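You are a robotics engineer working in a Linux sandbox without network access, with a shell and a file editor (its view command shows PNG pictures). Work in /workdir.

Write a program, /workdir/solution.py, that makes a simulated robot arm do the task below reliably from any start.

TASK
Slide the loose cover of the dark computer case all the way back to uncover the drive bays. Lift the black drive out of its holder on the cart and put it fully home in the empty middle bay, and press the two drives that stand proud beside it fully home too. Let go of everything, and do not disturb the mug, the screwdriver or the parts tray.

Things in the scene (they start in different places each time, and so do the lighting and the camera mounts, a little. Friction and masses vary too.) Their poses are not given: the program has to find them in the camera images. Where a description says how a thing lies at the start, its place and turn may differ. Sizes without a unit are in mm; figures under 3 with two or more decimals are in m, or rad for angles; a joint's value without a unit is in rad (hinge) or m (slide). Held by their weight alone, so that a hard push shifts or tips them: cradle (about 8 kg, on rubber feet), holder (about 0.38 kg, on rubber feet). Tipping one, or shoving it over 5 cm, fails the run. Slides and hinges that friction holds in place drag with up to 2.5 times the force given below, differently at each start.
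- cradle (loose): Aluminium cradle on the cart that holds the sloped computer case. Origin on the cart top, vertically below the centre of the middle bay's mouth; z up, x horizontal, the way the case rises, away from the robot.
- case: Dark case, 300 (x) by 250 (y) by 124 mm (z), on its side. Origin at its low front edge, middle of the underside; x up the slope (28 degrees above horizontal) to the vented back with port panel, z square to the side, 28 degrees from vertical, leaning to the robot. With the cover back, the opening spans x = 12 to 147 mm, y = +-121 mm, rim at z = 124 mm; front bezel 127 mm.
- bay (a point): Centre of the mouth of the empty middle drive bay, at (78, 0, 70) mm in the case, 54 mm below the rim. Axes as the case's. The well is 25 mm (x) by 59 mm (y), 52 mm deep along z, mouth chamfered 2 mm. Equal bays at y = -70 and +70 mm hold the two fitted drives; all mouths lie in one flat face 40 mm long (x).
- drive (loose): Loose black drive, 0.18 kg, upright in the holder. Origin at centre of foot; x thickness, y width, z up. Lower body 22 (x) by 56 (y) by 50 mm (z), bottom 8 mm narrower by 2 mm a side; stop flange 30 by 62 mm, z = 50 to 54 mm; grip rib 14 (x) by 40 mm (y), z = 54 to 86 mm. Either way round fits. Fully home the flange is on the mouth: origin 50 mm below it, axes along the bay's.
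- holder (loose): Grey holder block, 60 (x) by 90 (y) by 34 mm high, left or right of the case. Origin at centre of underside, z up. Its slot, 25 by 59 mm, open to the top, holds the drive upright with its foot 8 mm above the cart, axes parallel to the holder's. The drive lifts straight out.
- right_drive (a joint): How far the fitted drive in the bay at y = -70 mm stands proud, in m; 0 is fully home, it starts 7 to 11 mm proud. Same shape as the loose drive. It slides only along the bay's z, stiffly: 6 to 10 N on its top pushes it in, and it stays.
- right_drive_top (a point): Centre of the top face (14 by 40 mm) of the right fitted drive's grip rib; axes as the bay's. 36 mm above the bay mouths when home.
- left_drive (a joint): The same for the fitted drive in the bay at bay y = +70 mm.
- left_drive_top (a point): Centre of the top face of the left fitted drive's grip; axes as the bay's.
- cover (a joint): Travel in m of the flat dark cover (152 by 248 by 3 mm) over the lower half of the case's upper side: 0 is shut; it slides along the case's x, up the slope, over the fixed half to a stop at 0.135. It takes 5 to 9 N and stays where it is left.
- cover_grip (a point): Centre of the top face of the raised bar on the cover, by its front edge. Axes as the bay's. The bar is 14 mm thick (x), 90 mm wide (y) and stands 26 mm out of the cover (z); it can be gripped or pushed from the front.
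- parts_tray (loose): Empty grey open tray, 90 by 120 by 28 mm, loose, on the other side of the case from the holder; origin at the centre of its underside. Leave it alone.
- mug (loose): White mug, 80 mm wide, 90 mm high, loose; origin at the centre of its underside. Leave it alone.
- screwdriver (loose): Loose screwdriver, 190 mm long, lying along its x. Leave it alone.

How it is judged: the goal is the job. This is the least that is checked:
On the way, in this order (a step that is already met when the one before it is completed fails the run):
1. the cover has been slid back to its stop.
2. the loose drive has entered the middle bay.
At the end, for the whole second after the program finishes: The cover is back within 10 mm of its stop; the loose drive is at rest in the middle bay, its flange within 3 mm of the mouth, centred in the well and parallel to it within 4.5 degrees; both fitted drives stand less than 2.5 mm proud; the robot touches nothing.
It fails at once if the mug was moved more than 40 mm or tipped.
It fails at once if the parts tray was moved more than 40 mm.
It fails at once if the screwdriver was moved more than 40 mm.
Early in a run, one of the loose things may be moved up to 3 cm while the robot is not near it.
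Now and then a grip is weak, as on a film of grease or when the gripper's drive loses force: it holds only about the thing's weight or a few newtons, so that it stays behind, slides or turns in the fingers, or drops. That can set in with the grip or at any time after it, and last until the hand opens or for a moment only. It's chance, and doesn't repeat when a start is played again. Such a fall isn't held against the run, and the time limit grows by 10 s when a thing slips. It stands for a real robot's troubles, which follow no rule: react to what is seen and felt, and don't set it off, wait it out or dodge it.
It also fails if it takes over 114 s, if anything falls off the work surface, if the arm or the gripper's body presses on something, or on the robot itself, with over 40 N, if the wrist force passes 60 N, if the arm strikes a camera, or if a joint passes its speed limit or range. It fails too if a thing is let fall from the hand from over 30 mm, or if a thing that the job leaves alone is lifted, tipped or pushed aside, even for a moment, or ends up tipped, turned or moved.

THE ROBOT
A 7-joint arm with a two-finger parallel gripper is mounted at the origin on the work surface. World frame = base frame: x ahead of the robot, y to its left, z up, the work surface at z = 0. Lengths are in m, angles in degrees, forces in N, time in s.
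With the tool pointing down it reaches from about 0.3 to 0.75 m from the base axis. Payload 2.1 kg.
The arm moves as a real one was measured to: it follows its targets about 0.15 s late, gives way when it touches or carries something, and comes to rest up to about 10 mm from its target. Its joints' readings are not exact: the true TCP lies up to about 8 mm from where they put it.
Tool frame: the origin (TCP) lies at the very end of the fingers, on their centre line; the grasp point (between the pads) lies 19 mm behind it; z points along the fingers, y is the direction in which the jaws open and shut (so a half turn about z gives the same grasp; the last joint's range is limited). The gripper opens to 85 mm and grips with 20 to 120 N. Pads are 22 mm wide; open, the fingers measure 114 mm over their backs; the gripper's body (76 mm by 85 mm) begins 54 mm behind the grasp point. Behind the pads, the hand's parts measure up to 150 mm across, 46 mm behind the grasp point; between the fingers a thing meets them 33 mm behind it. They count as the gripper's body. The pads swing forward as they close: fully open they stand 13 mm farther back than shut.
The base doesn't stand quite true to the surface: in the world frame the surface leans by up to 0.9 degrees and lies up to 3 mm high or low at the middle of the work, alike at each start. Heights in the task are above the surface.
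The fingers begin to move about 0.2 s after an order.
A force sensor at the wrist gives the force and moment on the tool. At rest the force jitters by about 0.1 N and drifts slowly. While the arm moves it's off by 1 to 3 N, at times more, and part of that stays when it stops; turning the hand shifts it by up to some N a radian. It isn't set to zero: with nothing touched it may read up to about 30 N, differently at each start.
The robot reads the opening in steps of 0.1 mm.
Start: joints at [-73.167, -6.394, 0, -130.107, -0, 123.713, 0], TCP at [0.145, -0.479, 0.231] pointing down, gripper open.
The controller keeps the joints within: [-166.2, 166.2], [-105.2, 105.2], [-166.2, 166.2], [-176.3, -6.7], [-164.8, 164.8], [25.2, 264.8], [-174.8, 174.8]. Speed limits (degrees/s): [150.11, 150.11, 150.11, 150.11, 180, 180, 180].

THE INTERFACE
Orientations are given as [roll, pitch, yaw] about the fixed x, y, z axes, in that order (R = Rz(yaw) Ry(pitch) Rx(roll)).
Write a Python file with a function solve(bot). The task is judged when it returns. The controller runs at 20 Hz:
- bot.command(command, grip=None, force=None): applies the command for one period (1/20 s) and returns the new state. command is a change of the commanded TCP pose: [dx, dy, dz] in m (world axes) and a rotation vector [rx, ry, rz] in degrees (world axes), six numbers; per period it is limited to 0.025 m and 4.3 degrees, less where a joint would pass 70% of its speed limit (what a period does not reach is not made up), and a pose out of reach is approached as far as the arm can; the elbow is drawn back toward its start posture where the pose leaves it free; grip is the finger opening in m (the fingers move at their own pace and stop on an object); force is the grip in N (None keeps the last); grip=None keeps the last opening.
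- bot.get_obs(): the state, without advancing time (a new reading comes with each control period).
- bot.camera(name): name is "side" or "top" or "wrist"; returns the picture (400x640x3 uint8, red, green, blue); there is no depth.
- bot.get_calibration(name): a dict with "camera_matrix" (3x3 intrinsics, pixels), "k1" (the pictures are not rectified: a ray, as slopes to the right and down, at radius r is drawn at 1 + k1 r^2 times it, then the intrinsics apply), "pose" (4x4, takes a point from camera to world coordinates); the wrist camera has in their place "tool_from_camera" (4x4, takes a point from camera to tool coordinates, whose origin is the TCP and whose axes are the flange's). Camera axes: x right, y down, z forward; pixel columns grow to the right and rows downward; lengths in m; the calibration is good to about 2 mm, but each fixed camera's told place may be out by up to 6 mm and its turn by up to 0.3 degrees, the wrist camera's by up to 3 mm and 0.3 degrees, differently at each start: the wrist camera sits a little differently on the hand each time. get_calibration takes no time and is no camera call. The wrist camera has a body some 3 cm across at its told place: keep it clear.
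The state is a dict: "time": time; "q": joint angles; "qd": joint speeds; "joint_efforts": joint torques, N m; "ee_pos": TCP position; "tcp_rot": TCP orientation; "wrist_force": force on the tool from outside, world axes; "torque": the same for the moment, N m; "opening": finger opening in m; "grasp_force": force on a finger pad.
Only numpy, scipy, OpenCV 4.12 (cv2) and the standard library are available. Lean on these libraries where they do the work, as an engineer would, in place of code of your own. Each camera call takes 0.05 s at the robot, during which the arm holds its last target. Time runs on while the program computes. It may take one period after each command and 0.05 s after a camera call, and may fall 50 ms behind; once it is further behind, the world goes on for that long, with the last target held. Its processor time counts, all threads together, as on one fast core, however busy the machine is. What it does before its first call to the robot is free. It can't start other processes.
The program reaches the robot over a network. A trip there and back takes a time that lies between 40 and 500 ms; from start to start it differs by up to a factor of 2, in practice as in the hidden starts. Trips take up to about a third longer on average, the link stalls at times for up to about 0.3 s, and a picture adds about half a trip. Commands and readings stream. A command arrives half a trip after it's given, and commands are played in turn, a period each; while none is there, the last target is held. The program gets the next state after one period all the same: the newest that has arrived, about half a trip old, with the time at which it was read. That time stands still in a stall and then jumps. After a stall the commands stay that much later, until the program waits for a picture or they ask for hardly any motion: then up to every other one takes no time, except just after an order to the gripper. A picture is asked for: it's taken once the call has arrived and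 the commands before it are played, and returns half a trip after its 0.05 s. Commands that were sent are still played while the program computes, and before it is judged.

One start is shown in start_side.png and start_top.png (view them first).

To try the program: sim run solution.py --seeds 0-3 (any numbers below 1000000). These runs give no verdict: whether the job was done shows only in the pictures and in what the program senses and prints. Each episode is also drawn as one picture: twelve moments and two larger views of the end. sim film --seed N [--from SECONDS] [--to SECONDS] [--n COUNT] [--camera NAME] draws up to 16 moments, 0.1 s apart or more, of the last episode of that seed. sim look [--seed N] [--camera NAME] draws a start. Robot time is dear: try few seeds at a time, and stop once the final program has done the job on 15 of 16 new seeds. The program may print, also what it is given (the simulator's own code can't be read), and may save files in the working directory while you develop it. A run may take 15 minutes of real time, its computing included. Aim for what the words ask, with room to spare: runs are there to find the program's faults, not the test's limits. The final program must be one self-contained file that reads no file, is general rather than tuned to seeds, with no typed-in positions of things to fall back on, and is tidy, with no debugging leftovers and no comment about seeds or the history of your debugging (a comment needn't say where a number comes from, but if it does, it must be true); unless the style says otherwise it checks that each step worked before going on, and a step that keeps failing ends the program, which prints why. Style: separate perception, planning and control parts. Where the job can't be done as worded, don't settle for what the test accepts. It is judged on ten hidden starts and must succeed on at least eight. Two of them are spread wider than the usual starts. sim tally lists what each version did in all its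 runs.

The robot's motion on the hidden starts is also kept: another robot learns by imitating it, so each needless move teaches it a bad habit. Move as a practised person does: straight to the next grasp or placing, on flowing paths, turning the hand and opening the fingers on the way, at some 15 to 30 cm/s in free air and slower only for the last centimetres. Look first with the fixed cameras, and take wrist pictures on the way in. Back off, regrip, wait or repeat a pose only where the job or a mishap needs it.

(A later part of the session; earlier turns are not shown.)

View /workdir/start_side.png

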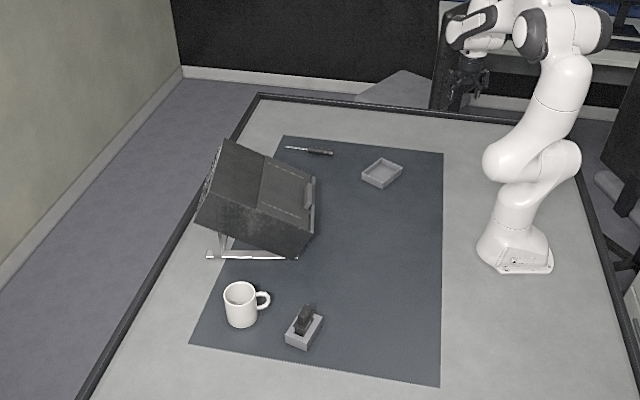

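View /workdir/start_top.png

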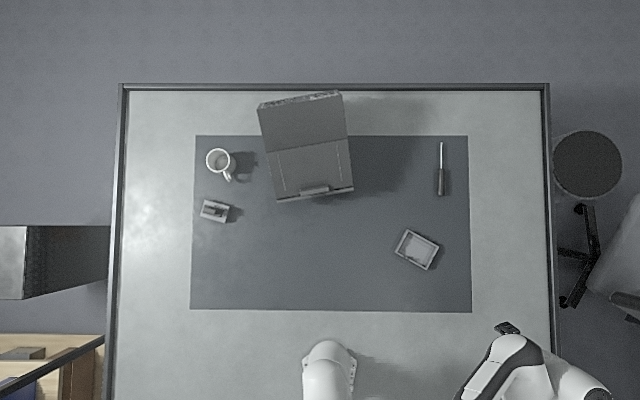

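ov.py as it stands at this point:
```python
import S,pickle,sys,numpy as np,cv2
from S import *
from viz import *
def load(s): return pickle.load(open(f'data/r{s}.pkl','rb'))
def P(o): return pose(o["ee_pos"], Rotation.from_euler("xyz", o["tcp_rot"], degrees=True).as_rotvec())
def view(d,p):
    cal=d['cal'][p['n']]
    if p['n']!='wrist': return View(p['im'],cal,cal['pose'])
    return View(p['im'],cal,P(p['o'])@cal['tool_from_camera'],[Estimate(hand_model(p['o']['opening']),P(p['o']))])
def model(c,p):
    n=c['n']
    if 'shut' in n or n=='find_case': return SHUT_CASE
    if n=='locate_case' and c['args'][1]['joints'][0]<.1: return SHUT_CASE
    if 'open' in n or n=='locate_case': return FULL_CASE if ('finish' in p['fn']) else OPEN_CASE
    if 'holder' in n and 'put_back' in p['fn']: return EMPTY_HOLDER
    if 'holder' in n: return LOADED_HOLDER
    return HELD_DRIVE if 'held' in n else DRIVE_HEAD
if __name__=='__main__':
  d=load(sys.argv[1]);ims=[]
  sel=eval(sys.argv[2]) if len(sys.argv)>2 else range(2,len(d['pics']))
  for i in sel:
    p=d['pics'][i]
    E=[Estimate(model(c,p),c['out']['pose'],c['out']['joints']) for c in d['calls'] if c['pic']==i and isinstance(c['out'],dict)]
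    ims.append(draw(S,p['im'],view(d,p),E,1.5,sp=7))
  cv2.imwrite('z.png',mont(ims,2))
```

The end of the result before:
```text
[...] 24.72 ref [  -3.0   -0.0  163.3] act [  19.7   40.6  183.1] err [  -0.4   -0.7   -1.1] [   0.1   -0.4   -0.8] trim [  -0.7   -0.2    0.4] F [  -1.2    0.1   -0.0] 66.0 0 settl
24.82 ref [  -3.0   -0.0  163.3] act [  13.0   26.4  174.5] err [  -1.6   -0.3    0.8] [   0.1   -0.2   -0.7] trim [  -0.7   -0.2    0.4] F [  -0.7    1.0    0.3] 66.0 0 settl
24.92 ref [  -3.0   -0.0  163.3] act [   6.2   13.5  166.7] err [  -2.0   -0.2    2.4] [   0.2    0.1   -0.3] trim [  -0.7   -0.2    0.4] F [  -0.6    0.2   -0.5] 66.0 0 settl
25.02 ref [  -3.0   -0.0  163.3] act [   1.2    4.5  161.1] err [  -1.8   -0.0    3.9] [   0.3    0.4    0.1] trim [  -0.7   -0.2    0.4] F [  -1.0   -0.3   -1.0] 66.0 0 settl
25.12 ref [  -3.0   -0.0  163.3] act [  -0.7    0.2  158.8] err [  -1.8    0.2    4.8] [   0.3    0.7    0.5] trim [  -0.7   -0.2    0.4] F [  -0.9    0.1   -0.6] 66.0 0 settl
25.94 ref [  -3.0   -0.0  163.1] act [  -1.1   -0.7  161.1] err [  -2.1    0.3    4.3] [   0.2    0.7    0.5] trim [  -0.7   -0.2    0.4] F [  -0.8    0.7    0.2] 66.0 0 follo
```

```bash
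cd /workdir; sim film --seed 5 --from 4.2 --to 6.2 --n 16 --camera wrist; sim film --seed 10 --from 4.2 --to 7.2 --n 16 --camera wrist; python3 - <<'E'
import cv2,glob,os,numpy as np
f=[sorted(glob.glob(f'pics/part_*_{s}.png'),key=os.path.getmtime)[-1] for s in(5,10)]
cv2.imwrite('z.png',np.hstack([cv2.resize(cv2.imread(x),None,fx=.8,fy=.8) for x in f]))
E
```

View /workdir/z.png

```text
picture: /workdir/pics/part_2_5.png
picture: /workdir/pics/part_3_10.png
```

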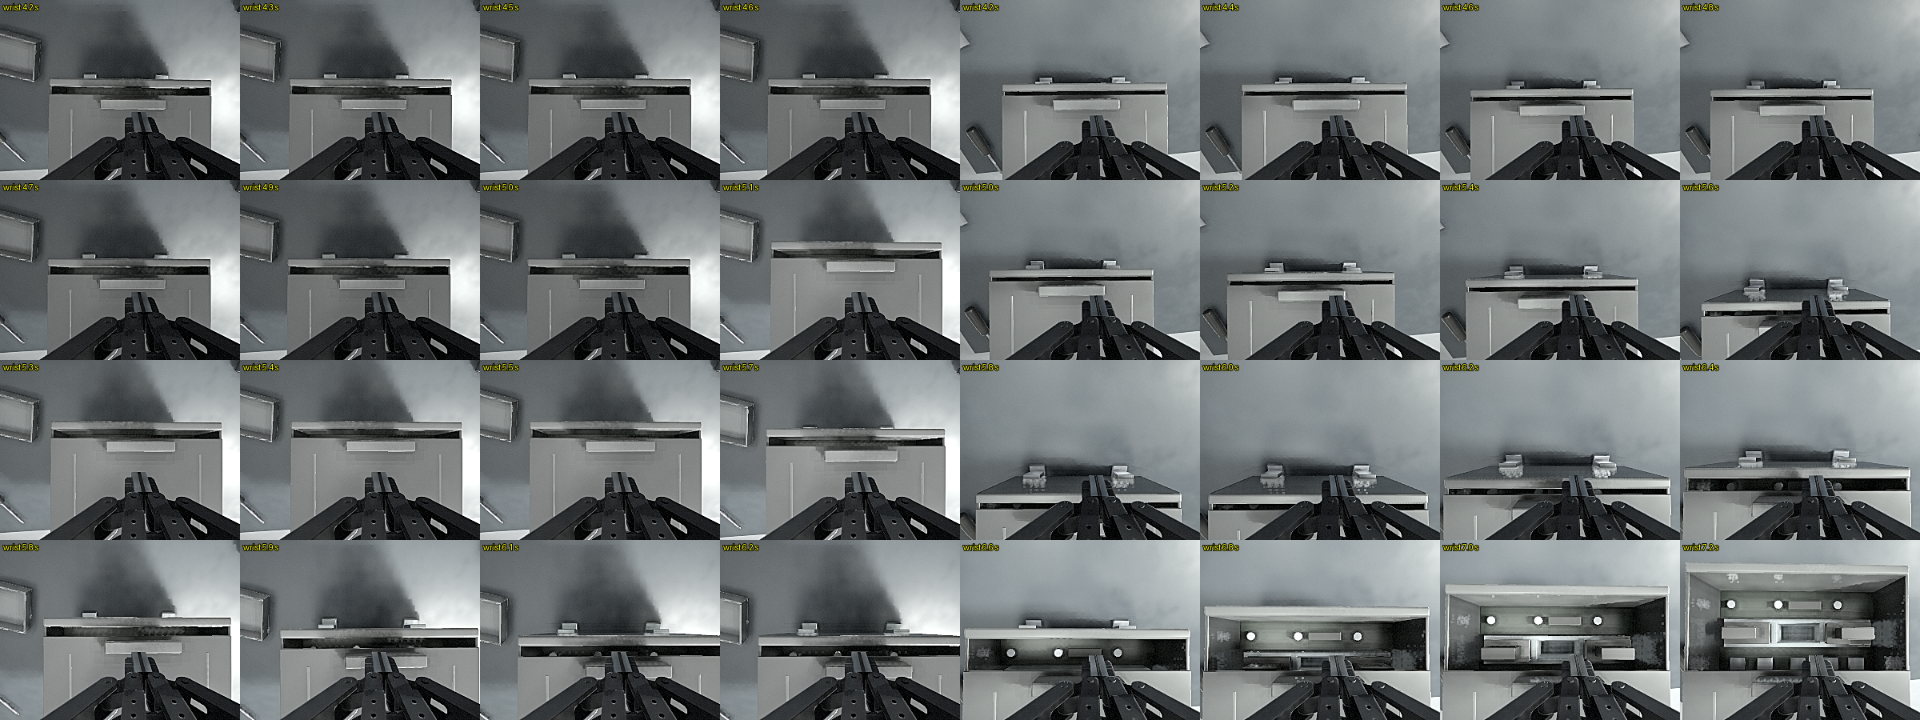

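```bash
cd /workdir; cat > t10.py <<'E'
from ov import *
from collections import defaultdict
R=defaultdict(list)
for s in range(4,12):
    d=load(s)
    for c in d['calls']:
        if c['n'] in('locate_case','locate_holder','locate_held_drive') and c['out']['support']>.7:
            p=d['pics'][c['pic']];m=model(c,p);v=view(d,p)
            if 'case' in c['n']: v.obstacles+=[Estimate(HELD_DRIVE,k['out']['pose']) for k in d['calls'] if k['pic']==c['pic'] and 'held' in k['n']]
            name={id(SHUT_CASE):'shut',id(OPEN_CASE):'open',id(FULL_CASE):'open',id(LOADED_HOLDER):'holder',id(HELD_DRIVE):'held'}[id(m)]
            full=m.edges
            for e in full:
                m.edges=[e];E=Estimate(m,c['out']['pose'],c['out']['joints']);pt,tg,_=v.samples(E,5);m.edges=full
                if len(pt)<2: continue
                w=transform(E.pose,pt);px=v.project(w)[0];al=unit(v.project(transform(E.pose,pt+1e-4*tg))[0]-px)
                g,f=v.match_edges(px,al,5)
                k=0 if abs(tg[0,1])>.5 else 1
                fl=((v.project(transform(E.pose,pt+1e-3*np.eye(3)[k]))[0]-px)*al[:,::-1]*(-1,1)).sum(1)
                R[name,tuple(map(float,(e[0]*1e3).round(1))),tuple(map(float,(e[1]*1e3).round(1)))].append((len(pt),np.median((g/fl)[f]) if f.any() else np.nan,np.mean(f&(abs(g)<1))))
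for k,v in sorted(R.items()):
    v=np.array(v)
    if len(v)>3 and v[:,0].mean()>3: print(k,len(v),f"n={v[:,0].mean():.0f} off={np.nanmedian(v[:,1]):.1f} sd={np.nanstd(v[:,1]):.1f} hit={v[:,2].mean():.2f}")
E
python3 t10.py; python3 - <<'E'
from ov import *
for s in range(12):
    d=load(s);L=[l for l in d['log'] if 'push' in l['fn']];C=d['calls'][2]['out']['pose']
    F=np.array([(L[0]['o']['wrist_force']-l['o']['wrist_force'])@C[:3,0] for l in L[:45]]);print(s,np.median(F[F>5]).round(1),end='; ')
E
```

```text
('held', (-15.0, -31.0, 54.0), (-15.0, 31.0, 54.0)) 12 n=21 off=-0.1 sd=0.2 hit=0.49
('held', (-11.0, -28.0, 8.0), (-11.0, -28.0, 50.0)) 12 n=10 off=-0.0 sd=0.1 hit=0.95
('held', (-11.0, -28.0, 8.0), (-11.0, 28.0, 8.0)) 12 n=19 off=0.0 sd=0.0 hit=0.94
('held', (-11.0, 28.0, 8.0), (-11.0, 28.0, 50.0)) 12 n=10 off=0.1 sd=0.7 hit=0.68
('held', (7.0, -20.0, 86.0), (7.0, 20.0, 86.0)) 12 n=11 off=-0.0 sd=0.2 hit=0.86
('holder', (-30.0, -45.0, 0.0), (-30.0, -45.0, 34.0)) 9 n=8 off=0.2 sd=0.5 hit=0.68
('holder', (-30.0, -45.0, 1.0), (-30.0, 45.0, 1.0)) 9 n=21 off=0.3 sd=1.2 hit=0.66
('holder', (-30.0, -45.0, 34.0), (-30.0, 45.0, 34.0)) 9 n=21 off=-0.2 sd=1.0 hit=0.87
('holder', (-30.0, -45.0, 34.0), (30.0, -45.0, 34.0)) 9 n=14 off=-0.5 sd=0.4 hit=0.70
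('holder', (-30.0, 45.0, 0.0), (-30.0, 45.0, 34.0)) 9 n=8 off=-0.4 sd=1.0 hit=0.68
('holder', (-30.0, 45.0, 34.0), (30.0, 45.0, 34.0)) 9 n=14 off=0.1 sd=0.1 hit=1.00
('holder', (-15.0, -31.0, 62.0), (-15.0, 31.0, 62.0)) 9 n=14 off=-0.1 sd=0.2 hit=0.80
('holder', (-15.0, -31.0, 62.0), (15.0, -31.0, 62.0)) 9 n=7 off=0.2 sd=0.3 hit=0.92
('holder', (-15.0, 31.0, 62.0), (15.0, 31.0, 62.0)) 9 n=7 off=-0.4 sd=0.2 hit=0.84
('holder', (-7.0, -20.0, 62.0), (-7.0, -20.0, 94.0)) 9 n=7 off=1.0 sd=0.4 hit=0.45
('holder', (-7.0, -20.0, 94.0), (-7.0, 20.0, 94.0)) 9 n=9 off=0.5 sd=0.4 hit=0.59
('holder', (-7.0, 20.0, 62.0), (-7.0, 20.0, 94.0)) 9 n=7 off=-0.3 sd=0.3 hit=0.98
('holder', (7.0, -20.0, 62.0), (7.0, -20.0, 94.0)) 8 n=6 off=0.6 sd=0.5 hit=0.53
('holder', (7.0, -20.0, 94.0), (7.0, 20.0, 94.0)) 9 n=9 off=-0.4 sd=0.3 hit=0.77
('holder', (15.0, -31.0, 62.0), (15.0, 31.0, 62.0)) 9 n=4 off=-0.1 sd=0.2 hit=0.97
('holder', (30.0, -45.0, 34.0), (30.0, 45.0, 34.0)) 9 n=21 off=0.0 sd=0.0 hit=0.96
('open', (0.0, -125.0, 125.0), (0.0, 125.0, 125.0)) 27 n=54 off=0.0 sd=0.3 hit=0.76
('open', (12.0, -125.0, 124.0), (300.0, -125.0, 124.0)) 26 n=28 off=0.1 sd=0.2 hit=0.83
('open', (12.0, -125.0, 125.0), (12.0, 125.0, 125.0)) 27 n=54 off=0.1 sd=0.6 hit=0.53
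('open', (12.0, -124.0, 128.0), (12.0, 124.0, 128.0)) 27 n=17 off=-0.0 sd=0.2 hit=0.74
('open', (12.0, -124.0, 128.0), (164.0, -124.0, 128.0)) 14 n=3 off=0.3 sd=0.3 hit=0.85
('open', (12.0, -121.0, 124.0), (147.0, -121.0, 124.0)) 26 n=28 off=0.0 sd=0.3 hit=0.87
('open', (12.0, 121.0, 124.0), (147.0, 121.0, 124.0)) 22 n=23 off=0.4 sd=0.4 hit=0.64
('open', (12.0, 125.0, 124.0), (300.0, 125.0, 124.0)) 22 n=23 off=-0.2 sd=0.3 hit=0.72
('open', (17.0, -45.0, 154.0), (17.0, 45.0, 154.0)) 9 n=13 off=0.0 sd=0.3 hit=0.59
('open', (17.0, 45.0, 128.0), (17.0, 45.0, 154.0)) 10 n=6 off=-1.4 sd=1.4 hit=0.21
('open', (58.0, -106.0, 70.0), (58.0, 106.0, 70.0)) 27 n=47 off=0.0 sd=0.1 hit=0.93
('open', (58.0, -106.0, 70.0), (98.0, -106.0, 70.0)) 27 n=8 off=-0.3 sd=0.3 hit=0.92
('open', (58.0, 106.0, 70.0), (98.0, 106.0, 70.0)) 27 n=5 off=0.1 sd=0.5 hit=0.81
('open', (63.0, -101.0, 74.0), (63.0, -39.0, 74.0)) 27 n=14 off=-0.2 sd=0.3 hit=0.87
('open', (63.0, -101.0, 74.0), (93.0, -101.0, 74.0)) 27 n=7 off=-0.0 sd=0.6 hit=0.90
('open', (63.0, -39.0, 74.0), (93.0, -39.0, 74.0)) 27 n=7 off=0.3 sd=0.8 hit=0.51
('open', (63.0, -31.0, 74.0), (63.0, 31.0, 74.0)) 7 n=14 off=-1.0 sd=0.1 hit=0.03
('open', (63.0, -31.0, 74.0), (93.0, -31.0, 74.0)) 7 n=7 off=-1.1 sd=0.3 hit=0.27
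('open', (63.0, 31.0, 74.0), (93.0, 31.0, 74.0)) 7 n=7 off=0.0 sd=0.8 hit=0.29
('open', (63.0, 39.0, 74.0), (63.0, 101.0, 74.0)) 27 n=14 off=-0.4 sd=0.2 hit=0.86
('open', (63.0, 39.0, 74.0), (93.0, 39.0, 74.0)) 27 n=5 off=-0.5 sd=0.7 hit=0.51
('open', (63.0, 101.0, 74.0), (93.0, 101.0, 74.0)) 27 n=3 off=-0.3 sd=0.6 hit=0.75
('open', (63.5, -31.5, 70.0), (63.5, 31.5, 70.0)) 20 n=14 off=1.4 sd=0.5 hit=0.30
('open', (63.5, -31.5, 70.0), (92.5, -31.5, 70.0)) 20 n=5 off=0.5 sd=0.9 hit=0.51
('open', (63.5, 31.5, 70.0), (92.5, 31.5, 70.0)) 20 n=4 off=-0.9 sd=0.8 hit=0.39
('open', (71.0, -90.0, 74.0), (71.0, -90.0, 106.0)) 27 n=7 off=0.5 sd=0.7 hit=0.77
('open', (71.0, -90.0, 106.0), (71.0, -50.0, 106.0)) 27 n=9 off=0.6 sd=0.4 hit=0.47
('open', (71.0, -50.0, 74.0), (71.0, -50.0, 106.0)) 27 n=7 off=-0.1 sd=0.7 hit=0.76
('open', (71.0, -20.0, 74.0), (71.0, -20.0, 106.0)) 7 n=7 off=-0.5 sd=1.0 hit=0.31
('open', (71.0, -20.0, 106.0), (71.0, 20.0, 106.0)) 7 n=9 off=0.1 sd=0.1 hit=1.00
('open', (71.0, 20.0, 74.0), (71.0, 20.0, 106.0)) 7 n=7 off=-0.2 sd=0.7 hit=0.69
('open', (71.0, 50.0, 74.0), (71.0, 50.0, 106.0)) 27 n=7 off=0.7 sd=1.4 hit=0.57
('open', (71.0, 50.0, 106.0), (71.0, 90.0, 106.0)) 27 n=9 off=0.5 sd=0.4 hit=0.57
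('open', (71.0, 90.0, 74.0), (71.0, 90.0, 106.0)) 27 n=7 off=-1.3 sd=1.1 hit=0.59
('open', (85.0, -90.0, 74.0), (85.0, -90.0, 106.0)) 5 n=7 off=0.2 sd=0.5 hit=0.63
('open', (85.0, -90.0, 106.0), (85.0, -50.0, 106.0)) 26 n=9 off=-0.0 sd=0.3 hit=0.86
('open', (85.0, -50.0, 74.0), (85.0, -50.0, 106.0)) 22 n=7 off=-0.4 sd=0.8 hit=0.65
('open', (85.0, -20.0, 74.0), (85.0, -20.0, 106.0)) 7 n=5 off=-0.0 sd=0.3 hit=0.98
('open', (85.0, -20.0, 106.0), (85.0, 20.0, 106.0)) 7 n=9 off=-0.0 sd=0.4 hit=0.81
('open', (85.0, 50.0, 74.0), (85.0, 50.0, 106.0)) 19 n=6 off=1.1 sd=0.7 hit=0.50
('open', (85.0, 50.0, 106.0), (85.0, 90.0, 106.0)) 25 n=9 off=0.0 sd=0.6 hit=0.79
('open', (92.5, -31.5, 70.0), (92.5, 31.5, 70.0)) 8 n=14 off=-0.9 sd=0.5 hit=0.44
('open', (93.0, -101.0, 74.0), (93.0, -39.0, 74.0)) 27 n=7 off=-0.0 sd=0.4 hit=0.85
('open', (93.0, -31.0, 74.0), (93.0, 31.0, 74.0)) 7 n=14 off=-0.2 sd=0.1 hit=0.93
('open', (93.0, 39.0, 74.0), (93.0, 101.0, 74.0)) 15 n=10 off=0.1 sd=0.5 hit=0.73
('open', (98.0, -106.0, 70.0), (98.0, 106.0, 70.0)) 27 n=33 off=0.0 sd=0.2 hit=0.93
('shut', (0.0, -125.0, 0.0), (0.0, -125.0, 124.0)) 4 n=24 off=0.5 sd=438.6 hit=0.55
('shut', (0.0, -125.0, 0.0), (0.0, 125.0, 0.0)) 4 n=48 off=-0.0 sd=0.2 hit=0.75
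('shut', (0.0, -125.0, 125.0), (0.0, 125.0, 125.0)) 9 n=49 off=-0.3 sd=0.6 hit=0.59
('shut', (0.0, 125.0, 0.0), (0.0, 125.0, 124.0)) 4 n=24 off=-1.0 sd=48.9 hit=0.87
('shut', (12.0, -125.0, 124.0), (300.0, -125.0, 124.0)) 6 n=7 off=0.8 sd=0.7 hit=0.46
('shut', (12.0, -125.0, 125.0), (12.0, 125.0, 125.0)) 9 n=49 off=0.1 sd=0.5 hit=0.66
('shut', (12.0, -124.0, 128.0), (12.0, 124.0, 128.0)) 9 n=49 off=0.0 sd=0.1 hit=0.87
('shut', (12.0, -124.0, 128.0), (164.0, -124.0, 128.0)) 9 n=24 off=-0.0 sd=0.1 hit=0.86
('shut', (12.0, 124.0, 128.0), (164.0, 124.0, 128.0)) 9 n=18 off=0.0 sd=0.1 hit=0.93
('shut', (17.0, -45.0, 128.0), (17.0, -45.0, 154.0)) 9 n=5 off=-0.7 sd=3.9 hit=0.44
('shut', (17.0, -45.0, 154.0), (17.0, 45.0, 154.0)) 9 n=18 off=0.0 sd=0.5 hit=0.57
('shut', (17.0, 45.0, 128.0), (17.0, 45.0, 154.0)) 9 n=5 off=-1.1 sd=35.5 hit=0.58
('shut', (31.0, -45.0, 154.0), (31.0, 45.0, 154.0)) 9 n=13 off=-0.3 sd=0.3 hit=0.74
0 12.0; 1 11.4; 2 12.1; 3 9.4; 4 10.7; 5 12.9; 6 7.7; 7 12.6; 8 10.6; 9 8.5; 10 7.6; 11 11.8;
```

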